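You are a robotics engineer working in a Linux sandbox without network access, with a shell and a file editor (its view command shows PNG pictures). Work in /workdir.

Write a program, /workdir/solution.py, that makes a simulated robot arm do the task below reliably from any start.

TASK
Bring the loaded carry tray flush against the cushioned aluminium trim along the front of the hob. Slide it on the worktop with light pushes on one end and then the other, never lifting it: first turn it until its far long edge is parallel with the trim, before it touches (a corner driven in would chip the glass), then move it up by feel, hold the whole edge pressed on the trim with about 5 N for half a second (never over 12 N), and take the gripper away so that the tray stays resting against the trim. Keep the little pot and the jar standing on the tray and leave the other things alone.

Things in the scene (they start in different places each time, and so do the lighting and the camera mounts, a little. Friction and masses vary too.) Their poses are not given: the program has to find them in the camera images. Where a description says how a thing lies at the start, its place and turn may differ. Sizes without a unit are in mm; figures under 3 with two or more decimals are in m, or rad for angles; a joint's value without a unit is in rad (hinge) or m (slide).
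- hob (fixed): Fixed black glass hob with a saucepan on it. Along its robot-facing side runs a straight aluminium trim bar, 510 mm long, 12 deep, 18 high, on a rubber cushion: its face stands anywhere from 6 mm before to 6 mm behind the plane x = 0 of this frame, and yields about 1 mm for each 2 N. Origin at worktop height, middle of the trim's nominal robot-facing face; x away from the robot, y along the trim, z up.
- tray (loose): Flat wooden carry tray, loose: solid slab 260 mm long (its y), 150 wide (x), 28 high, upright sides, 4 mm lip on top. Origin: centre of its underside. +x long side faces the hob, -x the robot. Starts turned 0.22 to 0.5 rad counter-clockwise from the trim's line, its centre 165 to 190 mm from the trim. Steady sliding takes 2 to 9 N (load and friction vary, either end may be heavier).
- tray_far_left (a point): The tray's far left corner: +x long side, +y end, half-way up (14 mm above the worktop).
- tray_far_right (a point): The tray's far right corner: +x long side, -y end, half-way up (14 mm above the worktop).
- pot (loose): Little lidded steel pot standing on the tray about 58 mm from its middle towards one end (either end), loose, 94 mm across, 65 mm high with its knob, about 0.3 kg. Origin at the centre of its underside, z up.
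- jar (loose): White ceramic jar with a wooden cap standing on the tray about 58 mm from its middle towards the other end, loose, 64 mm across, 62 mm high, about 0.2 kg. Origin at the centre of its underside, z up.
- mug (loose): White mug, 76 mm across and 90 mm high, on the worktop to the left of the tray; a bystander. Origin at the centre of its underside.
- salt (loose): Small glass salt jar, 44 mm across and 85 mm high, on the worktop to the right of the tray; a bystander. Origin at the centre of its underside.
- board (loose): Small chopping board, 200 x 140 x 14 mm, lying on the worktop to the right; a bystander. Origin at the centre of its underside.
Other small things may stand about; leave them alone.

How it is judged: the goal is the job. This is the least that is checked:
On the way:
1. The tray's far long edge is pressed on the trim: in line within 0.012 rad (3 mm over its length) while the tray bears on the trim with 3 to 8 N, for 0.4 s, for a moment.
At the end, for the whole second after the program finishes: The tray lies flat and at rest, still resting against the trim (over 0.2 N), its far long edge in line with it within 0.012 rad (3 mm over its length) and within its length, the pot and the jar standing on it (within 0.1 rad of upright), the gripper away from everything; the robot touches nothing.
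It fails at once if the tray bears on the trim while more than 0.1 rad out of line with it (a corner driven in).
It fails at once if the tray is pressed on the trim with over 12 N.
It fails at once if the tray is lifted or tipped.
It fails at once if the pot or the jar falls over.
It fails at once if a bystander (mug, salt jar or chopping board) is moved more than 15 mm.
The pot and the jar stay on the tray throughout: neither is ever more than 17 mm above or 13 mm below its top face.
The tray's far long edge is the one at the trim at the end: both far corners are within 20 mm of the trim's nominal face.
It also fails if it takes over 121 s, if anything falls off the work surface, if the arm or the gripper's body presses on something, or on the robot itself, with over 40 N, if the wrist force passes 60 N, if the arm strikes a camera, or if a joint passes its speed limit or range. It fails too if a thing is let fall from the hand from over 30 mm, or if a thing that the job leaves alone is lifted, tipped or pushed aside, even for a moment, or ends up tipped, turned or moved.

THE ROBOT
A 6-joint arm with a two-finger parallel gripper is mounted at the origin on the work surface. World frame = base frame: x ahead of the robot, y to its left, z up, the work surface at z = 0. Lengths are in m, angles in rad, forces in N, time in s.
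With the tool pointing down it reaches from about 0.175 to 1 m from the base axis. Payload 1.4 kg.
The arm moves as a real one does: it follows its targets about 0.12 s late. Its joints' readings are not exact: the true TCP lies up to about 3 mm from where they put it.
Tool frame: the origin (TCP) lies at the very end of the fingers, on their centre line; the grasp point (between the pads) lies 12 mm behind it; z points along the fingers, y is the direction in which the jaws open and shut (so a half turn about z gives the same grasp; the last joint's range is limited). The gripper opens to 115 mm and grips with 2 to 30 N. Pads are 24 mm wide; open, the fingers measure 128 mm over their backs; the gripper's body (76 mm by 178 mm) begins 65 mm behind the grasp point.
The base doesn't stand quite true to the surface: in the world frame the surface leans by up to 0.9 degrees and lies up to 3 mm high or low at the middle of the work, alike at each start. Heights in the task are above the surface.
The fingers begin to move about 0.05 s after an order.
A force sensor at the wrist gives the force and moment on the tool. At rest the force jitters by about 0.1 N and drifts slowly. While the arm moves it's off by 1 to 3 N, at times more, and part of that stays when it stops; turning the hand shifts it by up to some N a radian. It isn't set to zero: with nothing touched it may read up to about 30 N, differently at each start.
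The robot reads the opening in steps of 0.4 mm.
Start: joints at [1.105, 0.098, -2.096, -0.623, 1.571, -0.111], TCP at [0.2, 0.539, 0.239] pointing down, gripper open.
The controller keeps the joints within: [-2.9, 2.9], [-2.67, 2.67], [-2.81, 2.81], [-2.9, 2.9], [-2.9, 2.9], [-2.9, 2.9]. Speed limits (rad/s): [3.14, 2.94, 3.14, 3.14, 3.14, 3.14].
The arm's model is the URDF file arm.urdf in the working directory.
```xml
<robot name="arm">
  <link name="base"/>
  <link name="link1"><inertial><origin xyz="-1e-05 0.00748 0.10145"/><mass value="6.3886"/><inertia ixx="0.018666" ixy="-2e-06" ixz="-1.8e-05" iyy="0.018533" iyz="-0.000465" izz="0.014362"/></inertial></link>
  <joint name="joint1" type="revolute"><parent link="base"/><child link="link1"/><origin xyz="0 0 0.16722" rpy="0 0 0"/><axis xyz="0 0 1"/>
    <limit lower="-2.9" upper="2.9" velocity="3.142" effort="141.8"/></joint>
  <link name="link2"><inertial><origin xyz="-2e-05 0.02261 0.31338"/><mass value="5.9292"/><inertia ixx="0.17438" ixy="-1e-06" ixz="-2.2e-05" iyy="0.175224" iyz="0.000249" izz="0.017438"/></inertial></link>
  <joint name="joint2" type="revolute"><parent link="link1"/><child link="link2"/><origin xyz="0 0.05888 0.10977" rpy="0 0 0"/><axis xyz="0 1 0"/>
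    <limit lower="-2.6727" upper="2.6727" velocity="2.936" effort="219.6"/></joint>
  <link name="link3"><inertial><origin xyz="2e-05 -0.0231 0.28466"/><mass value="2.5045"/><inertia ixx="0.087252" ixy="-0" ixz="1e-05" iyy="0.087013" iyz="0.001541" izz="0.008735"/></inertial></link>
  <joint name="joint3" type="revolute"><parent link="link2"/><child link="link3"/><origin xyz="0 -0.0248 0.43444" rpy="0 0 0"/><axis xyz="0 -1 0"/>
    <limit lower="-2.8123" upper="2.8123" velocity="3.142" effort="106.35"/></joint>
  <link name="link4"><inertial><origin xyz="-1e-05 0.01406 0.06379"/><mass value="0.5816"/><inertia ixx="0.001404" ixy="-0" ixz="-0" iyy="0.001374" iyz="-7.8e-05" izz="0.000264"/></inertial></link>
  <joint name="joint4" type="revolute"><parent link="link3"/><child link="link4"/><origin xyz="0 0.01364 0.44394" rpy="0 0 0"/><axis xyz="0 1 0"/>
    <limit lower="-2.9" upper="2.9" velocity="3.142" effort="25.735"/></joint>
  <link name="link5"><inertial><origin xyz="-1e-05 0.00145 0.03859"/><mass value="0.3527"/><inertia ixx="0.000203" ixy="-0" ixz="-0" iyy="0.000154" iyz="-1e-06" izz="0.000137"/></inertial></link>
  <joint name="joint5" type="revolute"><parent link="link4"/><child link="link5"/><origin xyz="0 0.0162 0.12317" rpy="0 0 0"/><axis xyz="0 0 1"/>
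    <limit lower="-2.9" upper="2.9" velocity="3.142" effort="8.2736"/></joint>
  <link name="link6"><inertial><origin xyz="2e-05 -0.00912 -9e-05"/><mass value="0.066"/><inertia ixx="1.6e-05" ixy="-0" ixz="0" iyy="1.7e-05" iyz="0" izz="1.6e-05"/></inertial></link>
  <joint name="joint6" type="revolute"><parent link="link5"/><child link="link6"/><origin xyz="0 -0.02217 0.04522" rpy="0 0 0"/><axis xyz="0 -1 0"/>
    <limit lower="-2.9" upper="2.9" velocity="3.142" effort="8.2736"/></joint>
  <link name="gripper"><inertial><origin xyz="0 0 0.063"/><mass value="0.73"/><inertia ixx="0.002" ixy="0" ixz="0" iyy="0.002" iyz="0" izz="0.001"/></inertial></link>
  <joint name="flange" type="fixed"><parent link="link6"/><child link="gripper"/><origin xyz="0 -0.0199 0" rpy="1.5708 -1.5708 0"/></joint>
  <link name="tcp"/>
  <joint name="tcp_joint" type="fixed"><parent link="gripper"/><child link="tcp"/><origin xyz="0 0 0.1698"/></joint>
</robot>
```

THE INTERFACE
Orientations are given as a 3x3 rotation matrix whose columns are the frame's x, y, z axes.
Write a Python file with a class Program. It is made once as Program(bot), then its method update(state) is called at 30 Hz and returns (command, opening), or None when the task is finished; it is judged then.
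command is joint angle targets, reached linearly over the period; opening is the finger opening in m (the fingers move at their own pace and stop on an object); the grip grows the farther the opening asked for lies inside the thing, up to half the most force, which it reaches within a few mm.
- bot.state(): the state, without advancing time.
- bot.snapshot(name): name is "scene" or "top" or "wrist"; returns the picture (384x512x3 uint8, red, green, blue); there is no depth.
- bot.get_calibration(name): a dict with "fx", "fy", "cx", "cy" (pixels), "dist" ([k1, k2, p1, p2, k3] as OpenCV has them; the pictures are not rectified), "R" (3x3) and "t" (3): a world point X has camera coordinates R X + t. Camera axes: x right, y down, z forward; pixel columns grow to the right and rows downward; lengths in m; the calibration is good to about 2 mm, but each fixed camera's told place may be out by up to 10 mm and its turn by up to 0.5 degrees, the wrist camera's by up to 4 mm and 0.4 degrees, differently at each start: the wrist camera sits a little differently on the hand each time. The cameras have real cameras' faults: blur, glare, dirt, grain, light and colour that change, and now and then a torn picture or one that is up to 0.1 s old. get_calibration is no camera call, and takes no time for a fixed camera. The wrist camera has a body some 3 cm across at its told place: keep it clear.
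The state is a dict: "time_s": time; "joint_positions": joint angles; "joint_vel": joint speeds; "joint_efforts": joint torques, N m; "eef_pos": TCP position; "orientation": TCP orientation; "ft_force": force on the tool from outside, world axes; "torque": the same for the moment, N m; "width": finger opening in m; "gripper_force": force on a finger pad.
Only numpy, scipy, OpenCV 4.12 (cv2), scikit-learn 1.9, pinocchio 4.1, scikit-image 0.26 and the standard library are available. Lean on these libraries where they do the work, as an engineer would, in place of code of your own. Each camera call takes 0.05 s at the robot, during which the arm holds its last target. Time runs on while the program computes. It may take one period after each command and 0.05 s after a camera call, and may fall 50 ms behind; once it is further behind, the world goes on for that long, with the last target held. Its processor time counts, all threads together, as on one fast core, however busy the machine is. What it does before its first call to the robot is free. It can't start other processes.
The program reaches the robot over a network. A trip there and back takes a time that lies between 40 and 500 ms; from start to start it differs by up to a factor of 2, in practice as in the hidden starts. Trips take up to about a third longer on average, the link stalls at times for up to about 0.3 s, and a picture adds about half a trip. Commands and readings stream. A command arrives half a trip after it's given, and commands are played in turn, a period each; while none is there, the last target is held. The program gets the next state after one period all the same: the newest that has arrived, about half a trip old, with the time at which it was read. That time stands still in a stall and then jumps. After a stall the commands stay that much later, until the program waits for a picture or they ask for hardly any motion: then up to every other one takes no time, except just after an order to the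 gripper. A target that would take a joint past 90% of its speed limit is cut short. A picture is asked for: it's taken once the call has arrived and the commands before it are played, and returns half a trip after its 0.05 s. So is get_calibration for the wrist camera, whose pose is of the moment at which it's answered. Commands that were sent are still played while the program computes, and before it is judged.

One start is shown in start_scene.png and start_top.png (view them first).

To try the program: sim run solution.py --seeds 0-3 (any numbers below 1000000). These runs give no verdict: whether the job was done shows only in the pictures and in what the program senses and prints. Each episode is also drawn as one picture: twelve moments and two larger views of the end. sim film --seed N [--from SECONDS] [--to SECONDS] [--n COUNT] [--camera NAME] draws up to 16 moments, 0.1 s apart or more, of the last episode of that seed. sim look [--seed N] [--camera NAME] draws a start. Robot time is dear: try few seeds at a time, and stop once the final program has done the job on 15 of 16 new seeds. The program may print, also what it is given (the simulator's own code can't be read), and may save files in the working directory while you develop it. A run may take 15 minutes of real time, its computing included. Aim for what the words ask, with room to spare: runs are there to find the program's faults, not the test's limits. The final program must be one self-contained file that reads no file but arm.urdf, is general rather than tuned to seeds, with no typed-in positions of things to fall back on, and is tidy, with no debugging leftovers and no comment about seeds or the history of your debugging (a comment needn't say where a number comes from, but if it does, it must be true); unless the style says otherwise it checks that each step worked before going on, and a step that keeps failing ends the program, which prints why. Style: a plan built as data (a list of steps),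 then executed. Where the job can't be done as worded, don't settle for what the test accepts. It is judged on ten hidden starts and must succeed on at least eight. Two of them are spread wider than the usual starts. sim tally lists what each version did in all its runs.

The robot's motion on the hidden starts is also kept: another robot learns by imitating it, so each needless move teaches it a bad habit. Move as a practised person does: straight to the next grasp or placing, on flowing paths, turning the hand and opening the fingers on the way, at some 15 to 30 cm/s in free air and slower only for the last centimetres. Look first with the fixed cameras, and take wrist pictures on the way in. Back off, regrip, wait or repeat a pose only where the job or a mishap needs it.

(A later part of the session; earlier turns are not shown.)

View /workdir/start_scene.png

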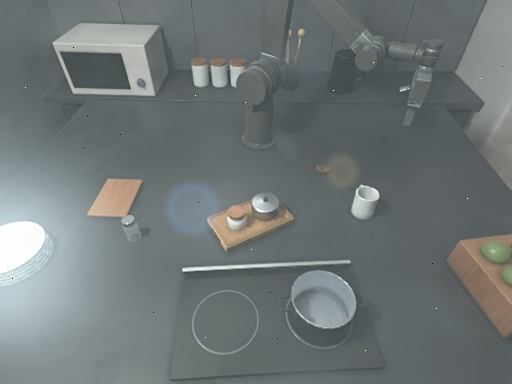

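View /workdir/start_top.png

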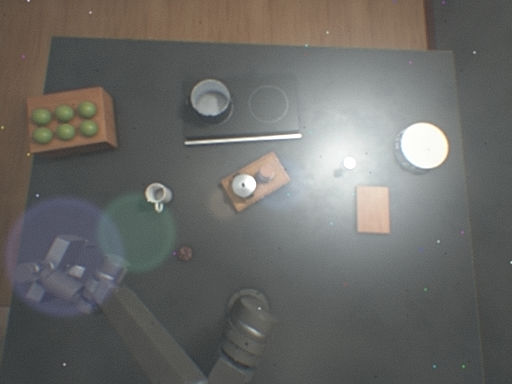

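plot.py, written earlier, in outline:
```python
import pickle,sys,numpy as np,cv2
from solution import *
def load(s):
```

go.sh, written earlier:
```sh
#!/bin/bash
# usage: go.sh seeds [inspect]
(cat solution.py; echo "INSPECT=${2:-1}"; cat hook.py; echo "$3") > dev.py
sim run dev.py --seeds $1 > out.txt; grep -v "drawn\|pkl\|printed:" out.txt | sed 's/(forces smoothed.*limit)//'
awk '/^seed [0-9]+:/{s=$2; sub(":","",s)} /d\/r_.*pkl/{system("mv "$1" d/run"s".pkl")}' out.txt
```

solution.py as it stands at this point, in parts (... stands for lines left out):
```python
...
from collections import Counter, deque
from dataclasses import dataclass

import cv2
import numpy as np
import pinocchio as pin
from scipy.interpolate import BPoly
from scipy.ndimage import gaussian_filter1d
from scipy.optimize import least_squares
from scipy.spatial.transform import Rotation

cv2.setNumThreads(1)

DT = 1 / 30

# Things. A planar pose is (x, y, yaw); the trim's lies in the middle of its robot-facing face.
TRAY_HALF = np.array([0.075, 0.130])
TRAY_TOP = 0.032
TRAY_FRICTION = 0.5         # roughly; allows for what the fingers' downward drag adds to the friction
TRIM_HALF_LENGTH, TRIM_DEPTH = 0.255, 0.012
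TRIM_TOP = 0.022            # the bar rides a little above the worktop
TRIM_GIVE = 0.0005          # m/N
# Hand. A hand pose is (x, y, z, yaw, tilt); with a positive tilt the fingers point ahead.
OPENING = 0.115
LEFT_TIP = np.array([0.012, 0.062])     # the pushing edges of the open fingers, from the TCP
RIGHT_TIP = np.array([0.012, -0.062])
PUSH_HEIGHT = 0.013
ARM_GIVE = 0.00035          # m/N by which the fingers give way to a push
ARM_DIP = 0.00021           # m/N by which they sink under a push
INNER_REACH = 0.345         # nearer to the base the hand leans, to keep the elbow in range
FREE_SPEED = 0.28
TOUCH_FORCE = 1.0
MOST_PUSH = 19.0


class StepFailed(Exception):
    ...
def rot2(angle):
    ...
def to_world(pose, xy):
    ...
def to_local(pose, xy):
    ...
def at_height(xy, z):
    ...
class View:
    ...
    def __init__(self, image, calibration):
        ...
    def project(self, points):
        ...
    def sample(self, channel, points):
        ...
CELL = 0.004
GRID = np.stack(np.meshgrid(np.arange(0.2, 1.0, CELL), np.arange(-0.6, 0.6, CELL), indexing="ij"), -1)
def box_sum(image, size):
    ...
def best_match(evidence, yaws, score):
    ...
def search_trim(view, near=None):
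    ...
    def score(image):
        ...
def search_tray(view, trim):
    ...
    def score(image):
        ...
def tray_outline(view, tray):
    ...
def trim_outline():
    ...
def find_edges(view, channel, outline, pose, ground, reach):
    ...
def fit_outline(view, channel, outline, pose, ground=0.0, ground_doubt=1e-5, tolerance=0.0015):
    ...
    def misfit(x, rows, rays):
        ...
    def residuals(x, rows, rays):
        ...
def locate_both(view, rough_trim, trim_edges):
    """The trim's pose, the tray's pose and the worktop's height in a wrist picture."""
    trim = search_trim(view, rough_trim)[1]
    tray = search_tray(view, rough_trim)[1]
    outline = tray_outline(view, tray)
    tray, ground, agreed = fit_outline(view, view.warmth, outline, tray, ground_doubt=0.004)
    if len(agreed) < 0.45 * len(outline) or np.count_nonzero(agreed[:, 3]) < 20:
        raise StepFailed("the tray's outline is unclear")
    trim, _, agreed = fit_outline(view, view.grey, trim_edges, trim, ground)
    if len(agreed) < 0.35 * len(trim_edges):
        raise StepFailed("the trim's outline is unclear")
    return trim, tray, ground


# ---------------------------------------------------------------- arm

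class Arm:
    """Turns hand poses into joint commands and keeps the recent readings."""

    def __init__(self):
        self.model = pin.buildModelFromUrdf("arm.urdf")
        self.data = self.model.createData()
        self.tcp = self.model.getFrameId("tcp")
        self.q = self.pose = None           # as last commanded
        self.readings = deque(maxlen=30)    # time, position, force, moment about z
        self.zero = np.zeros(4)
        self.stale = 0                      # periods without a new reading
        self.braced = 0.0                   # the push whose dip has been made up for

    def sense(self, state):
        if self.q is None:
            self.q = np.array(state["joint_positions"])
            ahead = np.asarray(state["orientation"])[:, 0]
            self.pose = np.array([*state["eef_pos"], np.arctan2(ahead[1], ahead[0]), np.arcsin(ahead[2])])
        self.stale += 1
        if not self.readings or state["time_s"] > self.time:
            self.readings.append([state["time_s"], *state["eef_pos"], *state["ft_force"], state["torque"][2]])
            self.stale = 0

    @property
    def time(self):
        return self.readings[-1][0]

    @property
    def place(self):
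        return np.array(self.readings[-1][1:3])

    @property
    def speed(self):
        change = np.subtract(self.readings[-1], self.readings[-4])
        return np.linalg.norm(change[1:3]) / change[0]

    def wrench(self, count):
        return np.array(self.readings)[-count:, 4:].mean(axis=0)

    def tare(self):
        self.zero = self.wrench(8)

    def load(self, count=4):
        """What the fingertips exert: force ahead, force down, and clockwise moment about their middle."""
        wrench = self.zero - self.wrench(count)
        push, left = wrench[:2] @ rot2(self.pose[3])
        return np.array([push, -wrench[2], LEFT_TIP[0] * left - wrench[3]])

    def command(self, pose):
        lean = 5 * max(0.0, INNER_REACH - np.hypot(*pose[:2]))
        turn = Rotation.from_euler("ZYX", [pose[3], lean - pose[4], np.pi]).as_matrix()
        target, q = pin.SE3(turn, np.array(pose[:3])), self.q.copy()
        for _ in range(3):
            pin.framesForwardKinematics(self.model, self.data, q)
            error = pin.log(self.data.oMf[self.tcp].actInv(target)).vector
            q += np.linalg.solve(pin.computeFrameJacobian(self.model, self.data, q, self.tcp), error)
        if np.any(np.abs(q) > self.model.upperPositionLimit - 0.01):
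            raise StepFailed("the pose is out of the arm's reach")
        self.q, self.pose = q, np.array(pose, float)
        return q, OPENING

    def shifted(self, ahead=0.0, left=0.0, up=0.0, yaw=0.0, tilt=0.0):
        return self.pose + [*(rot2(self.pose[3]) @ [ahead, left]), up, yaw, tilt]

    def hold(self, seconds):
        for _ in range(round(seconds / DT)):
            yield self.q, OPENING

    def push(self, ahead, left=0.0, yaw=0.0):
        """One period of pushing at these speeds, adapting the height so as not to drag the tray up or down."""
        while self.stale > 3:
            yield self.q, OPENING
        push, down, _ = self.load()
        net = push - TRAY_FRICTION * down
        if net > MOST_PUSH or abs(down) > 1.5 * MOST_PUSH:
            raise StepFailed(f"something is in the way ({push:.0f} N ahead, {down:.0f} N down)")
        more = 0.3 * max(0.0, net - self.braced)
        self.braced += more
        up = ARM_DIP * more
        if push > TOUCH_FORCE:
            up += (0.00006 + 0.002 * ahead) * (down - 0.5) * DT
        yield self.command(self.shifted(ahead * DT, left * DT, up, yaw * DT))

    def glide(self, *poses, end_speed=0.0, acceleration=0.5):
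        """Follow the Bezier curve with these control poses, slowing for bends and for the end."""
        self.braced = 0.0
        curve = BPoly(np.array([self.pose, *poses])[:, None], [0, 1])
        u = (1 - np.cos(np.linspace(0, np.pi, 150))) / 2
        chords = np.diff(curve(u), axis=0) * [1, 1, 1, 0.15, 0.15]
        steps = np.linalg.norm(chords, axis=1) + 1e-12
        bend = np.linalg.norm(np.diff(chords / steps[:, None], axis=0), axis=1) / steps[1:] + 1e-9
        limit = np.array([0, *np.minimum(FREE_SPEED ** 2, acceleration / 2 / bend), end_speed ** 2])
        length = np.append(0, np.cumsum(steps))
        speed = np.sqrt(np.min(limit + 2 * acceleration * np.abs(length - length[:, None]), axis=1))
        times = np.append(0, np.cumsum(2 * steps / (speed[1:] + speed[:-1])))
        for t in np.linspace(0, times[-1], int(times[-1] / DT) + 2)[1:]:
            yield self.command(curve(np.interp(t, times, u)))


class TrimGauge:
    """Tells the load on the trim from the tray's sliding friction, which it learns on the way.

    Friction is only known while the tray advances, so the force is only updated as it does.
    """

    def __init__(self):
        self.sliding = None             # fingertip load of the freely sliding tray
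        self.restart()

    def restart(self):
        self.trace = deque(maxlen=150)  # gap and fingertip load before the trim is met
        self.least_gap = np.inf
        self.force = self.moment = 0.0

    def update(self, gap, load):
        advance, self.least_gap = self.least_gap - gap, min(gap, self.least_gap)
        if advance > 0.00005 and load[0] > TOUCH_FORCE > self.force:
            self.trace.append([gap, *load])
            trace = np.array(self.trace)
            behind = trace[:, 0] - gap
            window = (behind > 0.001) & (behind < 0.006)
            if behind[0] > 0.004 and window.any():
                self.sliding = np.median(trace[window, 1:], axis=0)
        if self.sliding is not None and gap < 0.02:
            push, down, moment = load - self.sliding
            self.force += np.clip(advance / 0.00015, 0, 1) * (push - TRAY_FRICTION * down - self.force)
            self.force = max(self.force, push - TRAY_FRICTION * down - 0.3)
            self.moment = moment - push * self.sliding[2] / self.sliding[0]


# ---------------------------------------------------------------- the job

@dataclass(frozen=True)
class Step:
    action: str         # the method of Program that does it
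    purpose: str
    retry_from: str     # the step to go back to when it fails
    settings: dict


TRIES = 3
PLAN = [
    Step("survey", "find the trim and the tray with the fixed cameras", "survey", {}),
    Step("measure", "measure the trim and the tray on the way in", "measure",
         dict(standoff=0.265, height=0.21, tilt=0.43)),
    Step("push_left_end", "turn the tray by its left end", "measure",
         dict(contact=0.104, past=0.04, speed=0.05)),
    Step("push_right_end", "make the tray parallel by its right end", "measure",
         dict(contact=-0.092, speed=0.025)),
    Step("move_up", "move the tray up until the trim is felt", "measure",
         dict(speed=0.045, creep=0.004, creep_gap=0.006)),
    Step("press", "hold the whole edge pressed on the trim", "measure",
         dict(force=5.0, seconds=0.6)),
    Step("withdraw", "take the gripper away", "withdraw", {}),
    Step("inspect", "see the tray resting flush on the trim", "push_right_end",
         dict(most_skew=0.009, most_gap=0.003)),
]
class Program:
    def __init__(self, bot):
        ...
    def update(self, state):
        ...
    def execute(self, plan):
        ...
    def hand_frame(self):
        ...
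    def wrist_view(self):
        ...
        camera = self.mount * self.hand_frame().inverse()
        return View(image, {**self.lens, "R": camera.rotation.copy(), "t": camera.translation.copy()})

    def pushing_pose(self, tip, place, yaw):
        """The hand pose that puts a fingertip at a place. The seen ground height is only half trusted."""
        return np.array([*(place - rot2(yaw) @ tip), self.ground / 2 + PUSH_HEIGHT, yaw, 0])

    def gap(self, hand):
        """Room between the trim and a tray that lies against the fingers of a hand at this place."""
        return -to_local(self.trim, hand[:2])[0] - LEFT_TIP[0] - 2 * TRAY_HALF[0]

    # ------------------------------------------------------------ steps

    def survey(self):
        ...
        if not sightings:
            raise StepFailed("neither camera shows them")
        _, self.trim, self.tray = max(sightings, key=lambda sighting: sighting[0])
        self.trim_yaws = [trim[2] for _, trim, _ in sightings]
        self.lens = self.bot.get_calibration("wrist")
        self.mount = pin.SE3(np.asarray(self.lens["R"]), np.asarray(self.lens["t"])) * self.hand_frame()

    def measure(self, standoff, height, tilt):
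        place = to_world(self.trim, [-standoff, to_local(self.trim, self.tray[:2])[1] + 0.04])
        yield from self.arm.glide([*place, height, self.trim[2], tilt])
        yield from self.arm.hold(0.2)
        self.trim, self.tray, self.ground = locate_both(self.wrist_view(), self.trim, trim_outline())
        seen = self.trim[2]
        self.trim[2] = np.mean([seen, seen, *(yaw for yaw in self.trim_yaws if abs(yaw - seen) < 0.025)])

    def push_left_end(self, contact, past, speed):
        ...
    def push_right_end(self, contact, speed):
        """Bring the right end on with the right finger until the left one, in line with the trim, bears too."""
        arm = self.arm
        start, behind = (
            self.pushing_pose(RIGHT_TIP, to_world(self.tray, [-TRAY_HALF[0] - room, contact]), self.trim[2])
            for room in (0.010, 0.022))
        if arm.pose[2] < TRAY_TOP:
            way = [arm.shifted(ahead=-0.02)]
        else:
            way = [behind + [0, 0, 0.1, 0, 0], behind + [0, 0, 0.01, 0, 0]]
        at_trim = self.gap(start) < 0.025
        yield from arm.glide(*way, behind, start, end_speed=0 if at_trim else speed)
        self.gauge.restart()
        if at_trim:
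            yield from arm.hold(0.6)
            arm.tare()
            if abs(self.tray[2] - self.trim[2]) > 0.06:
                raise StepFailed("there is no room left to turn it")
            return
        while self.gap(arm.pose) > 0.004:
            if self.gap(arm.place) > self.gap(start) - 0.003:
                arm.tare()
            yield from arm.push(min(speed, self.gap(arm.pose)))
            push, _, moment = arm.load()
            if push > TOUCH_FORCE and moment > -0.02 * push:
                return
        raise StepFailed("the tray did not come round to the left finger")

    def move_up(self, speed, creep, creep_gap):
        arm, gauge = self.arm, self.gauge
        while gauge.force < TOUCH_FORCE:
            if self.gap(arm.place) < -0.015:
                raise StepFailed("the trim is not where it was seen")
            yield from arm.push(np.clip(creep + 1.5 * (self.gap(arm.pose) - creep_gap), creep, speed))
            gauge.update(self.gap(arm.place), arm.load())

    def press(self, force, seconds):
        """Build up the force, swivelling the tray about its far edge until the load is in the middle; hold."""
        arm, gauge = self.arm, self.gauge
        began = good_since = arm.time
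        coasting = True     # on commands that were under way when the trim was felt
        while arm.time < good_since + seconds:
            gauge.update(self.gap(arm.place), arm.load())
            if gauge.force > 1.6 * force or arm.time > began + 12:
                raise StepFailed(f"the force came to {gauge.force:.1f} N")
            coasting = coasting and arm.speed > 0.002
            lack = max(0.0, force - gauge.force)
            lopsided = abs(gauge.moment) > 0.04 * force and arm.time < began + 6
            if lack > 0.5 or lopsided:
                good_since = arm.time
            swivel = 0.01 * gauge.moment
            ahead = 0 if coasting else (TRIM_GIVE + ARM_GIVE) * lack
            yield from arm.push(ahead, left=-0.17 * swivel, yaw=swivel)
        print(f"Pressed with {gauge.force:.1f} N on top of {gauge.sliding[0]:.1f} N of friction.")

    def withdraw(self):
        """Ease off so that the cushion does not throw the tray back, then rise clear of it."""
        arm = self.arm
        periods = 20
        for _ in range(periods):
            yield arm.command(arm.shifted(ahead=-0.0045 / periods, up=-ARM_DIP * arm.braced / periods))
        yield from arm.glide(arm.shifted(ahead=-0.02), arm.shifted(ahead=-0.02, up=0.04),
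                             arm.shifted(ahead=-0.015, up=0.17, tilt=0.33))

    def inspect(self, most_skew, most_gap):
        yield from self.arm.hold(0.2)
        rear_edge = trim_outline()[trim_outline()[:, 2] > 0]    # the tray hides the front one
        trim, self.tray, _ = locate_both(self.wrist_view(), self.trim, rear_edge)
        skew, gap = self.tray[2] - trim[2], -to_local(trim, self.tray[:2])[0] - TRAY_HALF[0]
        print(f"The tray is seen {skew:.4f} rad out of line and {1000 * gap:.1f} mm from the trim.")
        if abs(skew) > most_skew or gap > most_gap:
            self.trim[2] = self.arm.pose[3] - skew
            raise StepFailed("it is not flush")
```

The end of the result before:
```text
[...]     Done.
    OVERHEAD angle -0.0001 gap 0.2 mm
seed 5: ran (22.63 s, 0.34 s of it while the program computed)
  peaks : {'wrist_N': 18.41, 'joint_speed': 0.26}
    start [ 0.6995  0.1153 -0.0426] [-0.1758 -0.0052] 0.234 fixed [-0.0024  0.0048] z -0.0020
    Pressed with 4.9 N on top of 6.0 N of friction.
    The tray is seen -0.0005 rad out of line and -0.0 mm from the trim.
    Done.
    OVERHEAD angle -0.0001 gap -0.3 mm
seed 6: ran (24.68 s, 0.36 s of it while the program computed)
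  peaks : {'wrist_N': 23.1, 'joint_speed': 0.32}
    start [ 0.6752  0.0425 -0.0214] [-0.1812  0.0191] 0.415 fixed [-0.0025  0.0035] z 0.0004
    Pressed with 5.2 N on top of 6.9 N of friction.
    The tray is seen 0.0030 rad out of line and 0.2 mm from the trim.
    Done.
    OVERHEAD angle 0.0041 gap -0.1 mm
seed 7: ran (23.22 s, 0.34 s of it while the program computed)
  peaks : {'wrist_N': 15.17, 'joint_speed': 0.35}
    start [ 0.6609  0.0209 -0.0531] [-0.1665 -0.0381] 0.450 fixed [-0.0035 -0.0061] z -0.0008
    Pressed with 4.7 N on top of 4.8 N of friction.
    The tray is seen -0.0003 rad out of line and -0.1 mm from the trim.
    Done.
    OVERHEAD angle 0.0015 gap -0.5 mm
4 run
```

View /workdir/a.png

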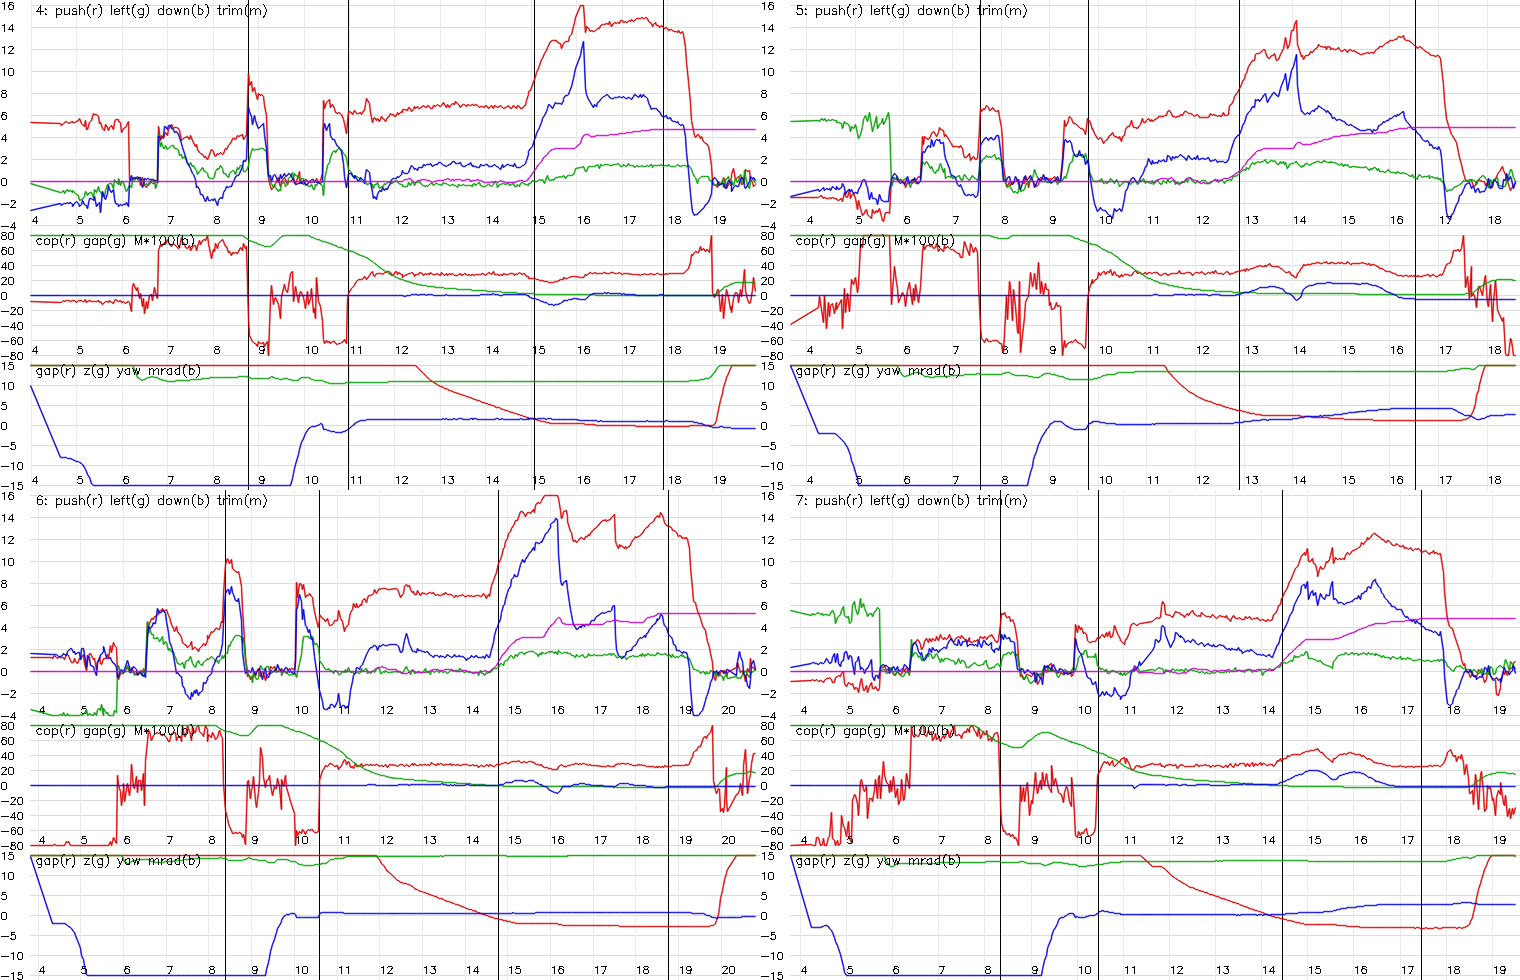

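```bash
cd /workdir; head -7 edit.py > e0.py; (cat e0.py; cat <<'E'
rep("def push(self, ahead, left=0.0, yaw=0.0):","def push(self, ahead, left=0.0, up=0.0, yaw=0.0):")
between("        up = ARM_DIP * more\n","    def glide",'''        up += ARM_DIP * more / DT
        if push > TOUCH_FORCE:
            up += (0.00006 + 0.002 * ahead) * (down - 0.5)
        yield self.command(self.shifted(*(DT * np.array([ahead, left, up, yaw]))))

''')
rep('''        began = good_since = arm.time
''','''        for _ in range(6):  # rise in advance by the dip that the force will cause
            yield from arm.push(0, up=ARM_DIP * force / (6 * DT))
            gauge.update(self.gap(arm.place), arm.load())
        began = good_since = arm.time
''')
between("        at_trim = self.gap(start)","    def move_up",'''        skew = abs(self.tray[2] - self.trim[2])
        at_trim = self.gap(start) < 0.018
        if at_trim and (skew > 0.06 or self.gauge.sliding is None):
            raise StepFailed("it is already too near the trim")
        yield from arm.glide(*way, behind, start, end_speed=0 if at_trim else speed)
        if at_trim:     # a second press: what skew is left is taken out there
            yield from arm.hold(0.6)
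            arm.tare()
            return
        right_bore = 0
        while self.gap(arm.pose) > max(0.004, self.gap(start) - 0.04 - 0.13 * skew):
            if self.gap(arm.place) > self.gap(start) - 0.003:
                arm.tare()
            yield from arm.push(min(speed, self.gap(arm.pose)))
            push, _, moment = arm.load()
            if push > TOUCH_FORCE:
                left_share = (moment / push - RIGHT_TIP[1]) / (LEFT_TIP[1] - RIGHT_TIP[1])
                right_bore += left_share < 0.88
                if right_bore >= 4 and left_share > 0.35:
                    return
        raise StepFailed("the tray did not come to lie against both fingers")

''')
rep('''        while gauge.force < TOUCH_FORCE:''','''        gauge.restart()
        while gauge.force < TOUCH_FORCE:''')
rep("seconds=0.6","seconds=0.5")
open('solution.py','w').write(s)
E
) > edit.py; python3 edit.py
sed -i "s/if RETOUCH:/if RETOUCH and hasattr(s,'pp'):/" hook.py
cat > an.py <<'E'
from plot import *
for s in sys.argv[1:]:
    r,tags,D=load(s); g=np.array(D['g']); i=np.argmax(tags=='press'); j=i+np.argmax(tags[i:]!='press')
    k=i-15+np.nonzero(g[i-15:j,0]<1)[0][-1]-1
    knee=r[k,5]+.5; t=r[:,0]
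    e=np.argmax(tags=='push_right_end'); m=np.argmax(tags=='move_up')
    hold=t[j]-t[i+np.argmax(g[i:j,0]>4.5)]
    print(f"{s}: knee gap {knee:5.1f} travel-force {2*(knee-r[j,5]):.1f} gauge {g[j,0]:.1f} max {g[i:j,0].max():.1f} M {g[j,1]:5.2f} swivel {r[j,9]:5.1f} Dend {r[j,3]:4.1f} Drange {r[e-60:j,3].min():.1f}..{r[i:j,3].max():.1f} v_touch {(r[k-6,5]-r[k,5])/(t[k]-t[k-6]):.1f} press {t[j]-t[i]:.1f}s hold {hold:.1f} gap after turn {r[e:e+20,5].min():.0f} q3 {min(l[1]['joint_positions'][2] for l in D['log']):.2f}")
E
./go.sh 8-11 1 "RETOUCH=1"; python3 plot.py 8 9 10 11; python3 an.py 4 5 6 7 8 9 10 11
```

View /workdir/a.png

```text
seed 8: ran (29.5 s, 0.33 s of it while the program computed)
  peaks : {'wrist_N': 14.13, 'joint_speed': 0.27}
    start [0.7189 0.1147 0.0539] [-0.1859  0.0018] 0.254 fixed [0.0004 0.0006] z -0.0018
    Pressed with 4.8 N on top of 5.7 N of friction.
    The tray is seen -0.0002 rad out of line and 0.5 mm from the trim.
    Done.
    OVERHEAD angle 0.0009 gap -0.2 mm
    RETOUCH tray came back by 0.14 mm
seed 9: ran (6.83 s, 0.23 s of it while the program computed)
  peaks : {'wrist_N': 1.26, 'joint_speed': 0.28}
    Could not measure the trim and the tray on the way in: the pose is out of the arm's reach.
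    Could not measure the trim and the tray on the way in: the pose is out of the arm's reach.
    Could not measure the trim and the tray on the way in: the pose is out of the arm's reach.
    Giving up after 3 tries.
    OVERHEAD angle 0.2280 gap 101.3 mm
seed 10: ran (30.36 s, 0.33 s of it while the program computed)
  peaks : {'wrist_N': 14.53, 'joint_speed': 0.33}
    start [ 0.6654 -0.1256 -0.0693] [-0.1878  0.0194] 0.346 fixed [-0.014   0.0034] z -0.0052
    Pressed with 4.8 N on top of 5.9 N of friction.
    The tray is seen 0.0020 rad out of line and 0.2 mm from the trim.
    Done.
    OVERHEAD angle 0.0047 gap 0.3 mm
    RETOUCH tray came back by 0.08 mm
seed 11: ran (6.75 s, 0.22 s of it while the program computed)
  peaks : {'wrist_N': 1.13, 'joint_speed': 0.25}
    Could not measure the trim and the tray on the way in: the pose is out of the arm's reach.
    Could not measure the trim and the tray on the way in: the pose is out of the arm's reach.
    Could not measure the trim and the tray on the way in: the pose is out of the arm's reach.
    Giving up after 3 tries.
    OVERHEAD angle 0.4850 gap 88.3 mm
4 run
4: knee gap   2.0 travel-force 4.6 gauge 4.6 max 4.6 M -0.00 swivel  -0.8 Dend  5.9 Drange -2.2..12.7 v_touch 3.3 press 2.8s hold 0.6 gap after turn 65 q3 -2.64
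5: knee gap   4.2 travel-force 6.2 gauge 4.9 max 4.9 M -0.05 swivel   2.9 Dend  4.3 Drange -3.4..11.5 v_touch 2.9 press 3.6s hold 0.6 gap after turn 75 q3 -2.63
6: knee gap  -0.4 travel-force 4.8 gauge 5.2 max 5.2 M -0.03 swivel  -0.1 Dend  3.2 Drange -3.5..13.9 v_touch 3.0 press 4.0s hold 2.7 gap after turn 66 q3 -2.75
7: knee gap  -0.4 travel-force 5.7 gauge 4.7 max 4.7 M -0.02 swivel   2.6 Dend  4.1 Drange -2.6..8.3 v_touch 3.1 press 3.0s hold 0.6 gap after turn 49 q3 -2.78
8: knee gap   0.6 travel-force 6.3 gauge 4.8 max 4.8 M  0.15 swivel   4.6 Dend -4.2 Drange -4.8..8.5 v_touch 3.1 press 2.8s hold 0.8 gap after turn 80 q3 -2.62
Traceback (most recent call last):
  File "/workdir/plot.py", line 22, in <module>
    out.append(np.vstack([panel(t,r[:,[1,2,3,11]].T,-4,16,2,tags,H=230,title=f'{s}: push(r) left(g) down(b) trim(m)'),panel(t,[r[:,4],r[:,5],r[:,12]*100],-80,80,20,tags,H=130,title='cop(r) gap(g) M*100(b)'),panel(t,[r[:,5],r[:,7],r[:,10]],-15,15,5,tags,H=130,title='gap(r) z(g) yaw mrad(b)')]))
                          ~~~~~^^^^^^^^^^^^^^^^^^^^^^^^^^^^^^^^^^^^^^^^^^^^^^^^^^^^^^^^^^^^^^^^^^^^^^^^^^^^^^^^^^^^^^
  File "/workdir/plot.py", line 11, in panel
    im=np.full((H,W,3),255,np.uint8); X=lambda t:(30+(t-t0)/(t1-t0)*(W-35)); Y=lambda y:H-5-(np.clip(y,lo,hi)-lo)/(hi-lo)*(H-10); t0,t1=t[0],t[-1]
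                                                                                                                                        ~^^^
IndexError: index 0 is out of bounds for axis 0 with size 0
Traceback (most recent call last):
  File "/workdir/an.py", line 4, in <module>
    k=i-15+np.nonzero(g[i-15:j,0]<1)[0][-1]-1
           ~~~~~~~~~~~~~~~~~~~~~~~~~~~~^^^^
IndexError: index -1 is out of bounds for axis 0 with size 0
```

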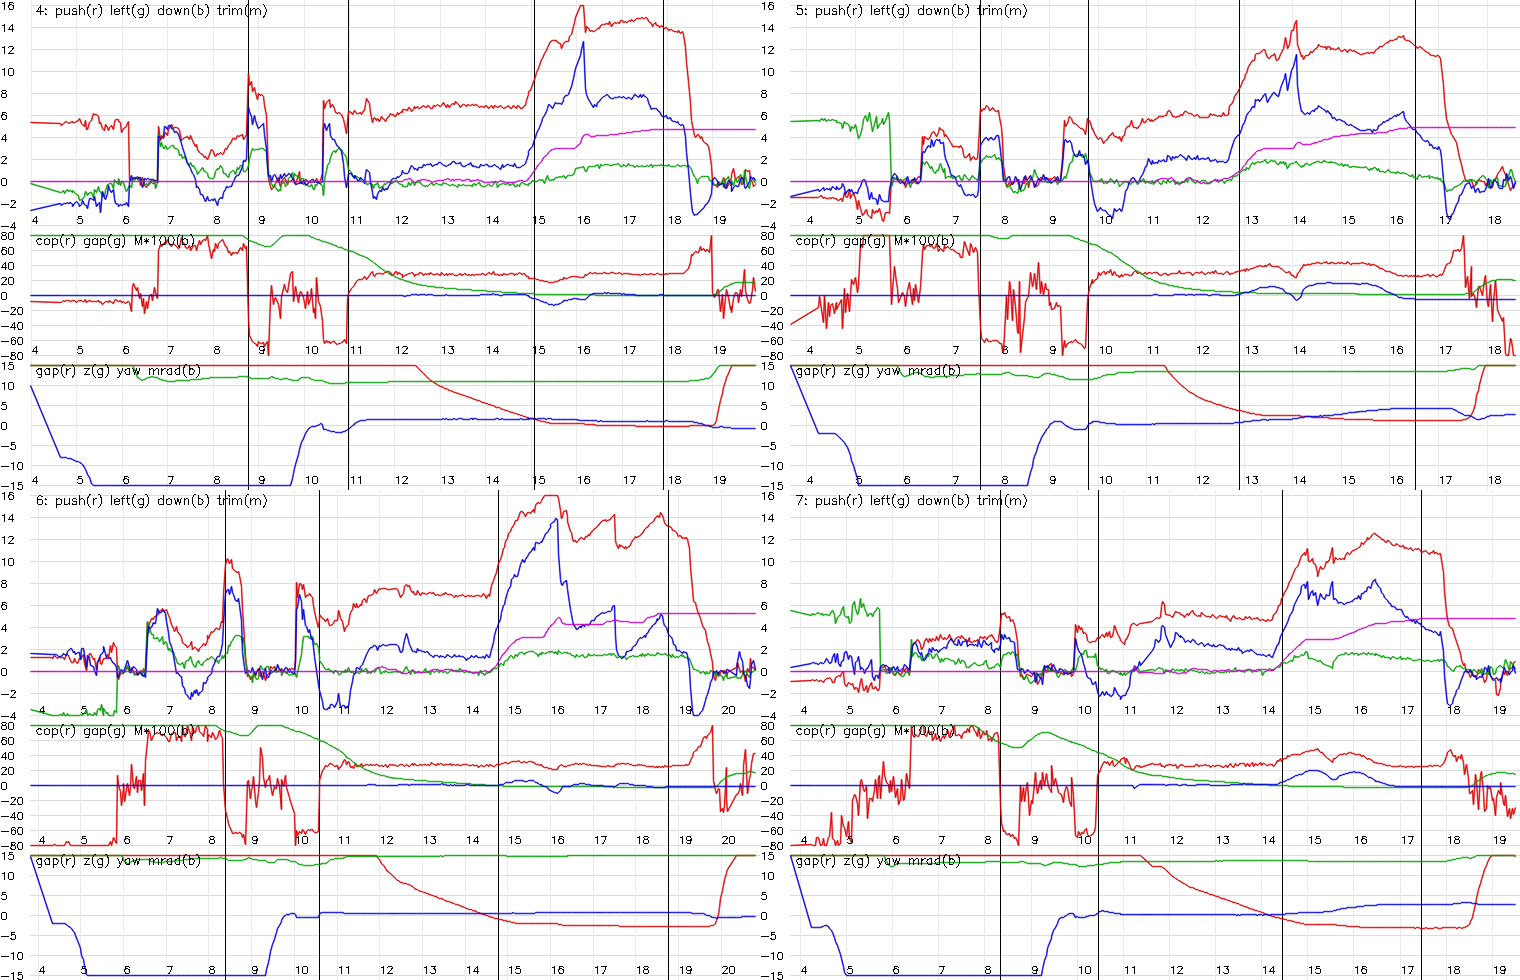

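```bash
cd /workdir; (cat e0.py; cat <<'E'
rep("INNER_REACH = 0.345         # nearer to the base the hand leans, to keep the elbow in range","ELBOW_FOLD = 2.75           # the hand leans rather than let the elbow fold further")
between("    def command(self, pose):","    def shifted",'''    def solve(self, pose):
        """Joint angles for a hand pose, and by how much the hand leans to keep the elbow in range."""
        q, lean = self.q.copy(), 0.0
        for _ in range(30):
            turn = pin.rpy.rpyToMatrix(np.pi, lean - pose[4], pose[3])
            pin.framesForwardKinematics(self.model, self.data, q)
            error = pin.log(self.data.oMf[self.tcp].actInv(pin.SE3(turn, np.array(pose[:3])))).vector
            q += np.linalg.solve(pin.computeFrameJacobian(self.model, self.data, q, self.tcp), error)
            change = max(-lean, 1.5 * (abs(q[2]) - ELBOW_FOLD))
            lean += change
            if np.linalg.norm(error) + abs(change) < 1e-5:
                break
        return q, lean

    def command(self, pose):
        q, lean = self.solve(pose)
        if lean > 0.45 or np.any(np.abs(q) > self.model.upperPositionLimit - 0.01):
            raise StepFailed("the pose is out of the arm's reach")
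        self.q, self.pose = q, np.array(pose, float)
        return q, OPENING

''')
rep("from scipy.spatial.transform import Rotation\n","")
rep("up=0.0, yaw=0.0, tilt=0.0):","up=0.0, yaw=0.0):"); rep("up, yaw, tilt]","up, yaw, 0]")
rep("dict(standoff=0.265, height=0.21, tilt=0.43)","dict(height=0.22, tilt=0.42)")
rep("    def gap(self, hand):",'''    def viewing_pose(self, height, most_tilt, left):
        """A hand pose, `left` of the tray's middle, with the trim near the top of the wrist picture."""
        eye = self.mount.inverse().translation
        along = to_local(self.trim, self.tray[:2])[1] + left
        for tilt in np.arange(most_tilt, 0, -0.03):
            ahead, up = rot2(tilt) @ [eye[0], -eye[2]]
            standoff = ahead + (height + up - TRIM_TOP) * np.tan(tilt + 0.19)
            pose = np.array([*to_world(self.trim, [-standoff, along]), height, self.trim[2], tilt])
            if abs(self.arm.solve(pose)[0][2]) < ELBOW_FOLD - 0.05:
                break
        return pose

    def gap(self, hand):''')
between("    def measure(self","        yield from self.arm.hold(0.2)",'''    def measure(self, height, tilt):
        yield from self.arm.glide(self.viewing_pose(height, tilt, left=0.04))
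''')
rep("arm.shifted(ahead=-0.015, up=0.17, tilt=0.33))","self.viewing_pose(0.18, 0.25, left=-0.01))")
open('solution.py','w').write(s)
E
) > edit.py; python3 edit.py
cat > t4.py <<'E'
# kinematic dry run of the free moves over a wide spread of layouts
import pickle,time,itertools
from solution import *
D=pickle.load(open('d/s0.pkl','rb')); st=D['log'][0][0]; k,s2=D['hover'][1:]
for x,y,yaw,th in itertools.product((.6,.64,.8),(-.16,.16),(-.15,.15),(.2,.6)):
    p=Program(None); p.arm.sense(st); p.mount=pin.SE3(k['R'],k['t'])*pin.SE3(s2['orientation'],s2['eef_pos'])
    p.trim=np.array([x,y,yaw]); p.tray=np.array([*to_world(p.trim,[-.19,0]),yaw+th]); Q=[];L=[];t=time.process_time()
    try:
        for q,_ in itertools.chain(p.arm.glide(p.viewing_pose(.22,.42,.04)),p.push_left_end(.104,.04,.05)):
            Q.append(q); L.append([p.arm.solve(p.arm.pose)[1],to_local(p.tray,to_world(p.arm.pose[[0,1,3]],LEFT_TIP))[0],p.arm.pose[2]])
    except StepFailed as e: m=str(e)[:14]
    Q=np.array(Q);L=np.array(L); c=(L[:,1]>-.075)&(L[:,2]<.02)
    print(x,y,yaw,th,m,'lean max %.2f at contact %.2f'%(L[:,0].max(),L[c,0].max(initial=0)),'qd %.2f qdd %.1f'%(np.abs(np.diff(Q,axis=0)).max()*30,np.abs(np.diff(Q,2,axis=0)).max()*900))
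E
python3 t4.py; ./go.sh 9 1 "RETOUCH=1";./go.sh 11 1 "RETOUCH=1"; python3 plot.py 8 9 10 11; python3 an.py 8 9 10 11
```

View /workdir/a.png

```text
0.6 -0.16 -0.15 0.2 the tray did n lean max 0.21 at contact 0.08 qd 0.94 qdd 12.4
0.6 -0.16 -0.15 0.6 the tray did n lean max 0.22 at contact 0.18 qd 0.93 qdd 15.6
0.6 -0.16 0.15 0.2 the tray did n lean max 0.01 at contact 0.00 qd 1.11 qdd 6.4
0.6 -0.16 0.15 0.6 the tray did n lean max 0.00 at contact 0.00 qd 1.00 qdd 2.1
0.6 0.16 -0.15 0.2 the tray did n lean max 0.00 at contact 0.00 qd 0.98 qdd 2.5
0.6 0.16 -0.15 0.6 the tray did n lean max 0.23 at contact 0.00 qd 0.96 qdd 18.3
0.6 0.16 0.15 0.2 the tray did n lean max 0.20 at contact 0.02 qd 0.92 qdd 20.3
0.6 0.16 0.15 0.6 the tray did n lean max 0.30 at contact 0.21 qd 0.98 qdd 26.1
0.64 -0.16 -0.15 0.2 the tray did n lean max 0.05 at contact 0.00 qd 0.96 qdd 13.8
0.64 -0.16 -0.15 0.6 the tray did n lean max 0.07 at contact 0.00 qd 0.94 qdd 7.4
0.64 -0.16 0.15 0.2 the tray did n lean max 0.05 at contact 0.00 qd 1.01 qdd 6.9
0.64 -0.16 0.15 0.6 the tray did n lean max 0.05 at contact 0.00 qd 0.94 qdd 6.9
0.64 0.16 -0.15 0.2 the tray did n lean max 0.00 at contact 0.00 qd 0.83 qdd 2.0
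0.64 0.16 -0.15 0.6 the tray did n lean max 0.03 at contact 0.00 qd 0.86 qdd 17.0
0.64 0.16 0.15 0.2 the tray did n lean max 0.04 at contact 0.00 qd 0.94 qdd 15.3
0.64 0.16 0.15 0.6 the tray did n lean max 0.14 at contact 0.01 qd 0.88 qdd 23.4
0.8 -0.16 -0.15 0.2 the tray did n lean max 0.00 at contact 0.00 qd 0.63 qdd 1.4
0.8 -0.16 -0.15 0.6 the tray did n lean max 0.00 at contact 0.00 qd 0.63 qdd 1.3
0.8 -0.16 0.15 0.2 the tray did n lean max 0.00 at contact 0.00 qd 0.73 qdd 1.4
0.8 -0.16 0.15 0.6 the tray did n lean max 0.00 at contact 0.00 qd 0.73 qdd 1.2
0.8 0.16 -0.15 0.2 the tray did n lean max 0.00 at contact 0.00 qd 0.49 qdd 1.2
0.8 0.16 -0.15 0.6 the tray did n lean max 0.00 at contact 0.00 qd 0.46 qdd 1.2
0.8 0.16 0.15 0.2 the tray did n lean max 0.00 at contact 0.00 qd 0.55 qdd 1.4
0.8 0.16 0.15 0.6 the tray did n lean max 0.00 at contact 0.00 qd 0.52 qdd 1.3
seed 9: ran (27.36 s, 0.32 s of it while the program computed)
  peaks : {'wrist_N': 16.2, 'joint_speed': 0.37}
    start [ 0.6457 -0.1131  0.0594] [-0.1716  0.0265] 0.230 fixed [-0.0056  0.0019] z -0.0023
    Pressed with 4.8 N on top of 6.9 N of friction.
    The tray is seen 0.0001 rad out of line and 0.3 mm from the trim.
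    Done.
    OVERHEAD angle 0.0016 gap 0.0 mm
    RETOUCH tray came back by -0.06 mm
1 run
seed 11: ran (29.84 s, 0.33 s of it while the program computed)
  peaks : {'wrist_N': 18.74, 'joint_speed': 0.33}
    start [ 0.6253  0.0459 -0.0895] [-0.1632 -0.0421] 0.484 fixed [-0.0006  0.0052] z -0.0043
    Pressed with 4.9 N on top of 6.3 N of friction.
    The tray is seen -0.0001 rad out of line and 0.5 mm from the trim.
    Done.
    OVERHEAD angle -0.0002 gap -0.1 mm
    RETOUCH tray came back by 0.01 mm
1 run
8: knee gap   0.6 travel-force 6.3 gauge 4.8 max 4.8 M  0.15 swivel   4.6 Dend -4.2 Drange -4.8..8.5 v_touch 3.1 press 2.8s hold 0.8 gap after turn 80 q3 -2.62
9: knee gap   2.2 travel-force 5.0 gauge 4.8 max 4.8 M -0.00 swivel  -0.2 Dend -2.9 Drange -3.8..9.3 v_touch 2.9 press 2.5s hold 0.5 gap after turn 70 q3 -2.74
10: knee gap   0.1 travel-force 6.3 gauge 4.8 max 4.8 M  0.04 swivel   4.5 Dend -4.6 Drange -4.7..8.4 v_touch 3.3 press 2.8s hold 0.6 gap after turn 76 q3 -2.79
11: knee gap  -2.4 travel-force 5.1 gauge 4.9 max 4.9 M -0.03 swivel   0.1 Dend -0.4 Drange -3.7..12.0 v_touch 2.5 press 2.7s hold 0.5 gap after turn 41 q3 -2.75
```

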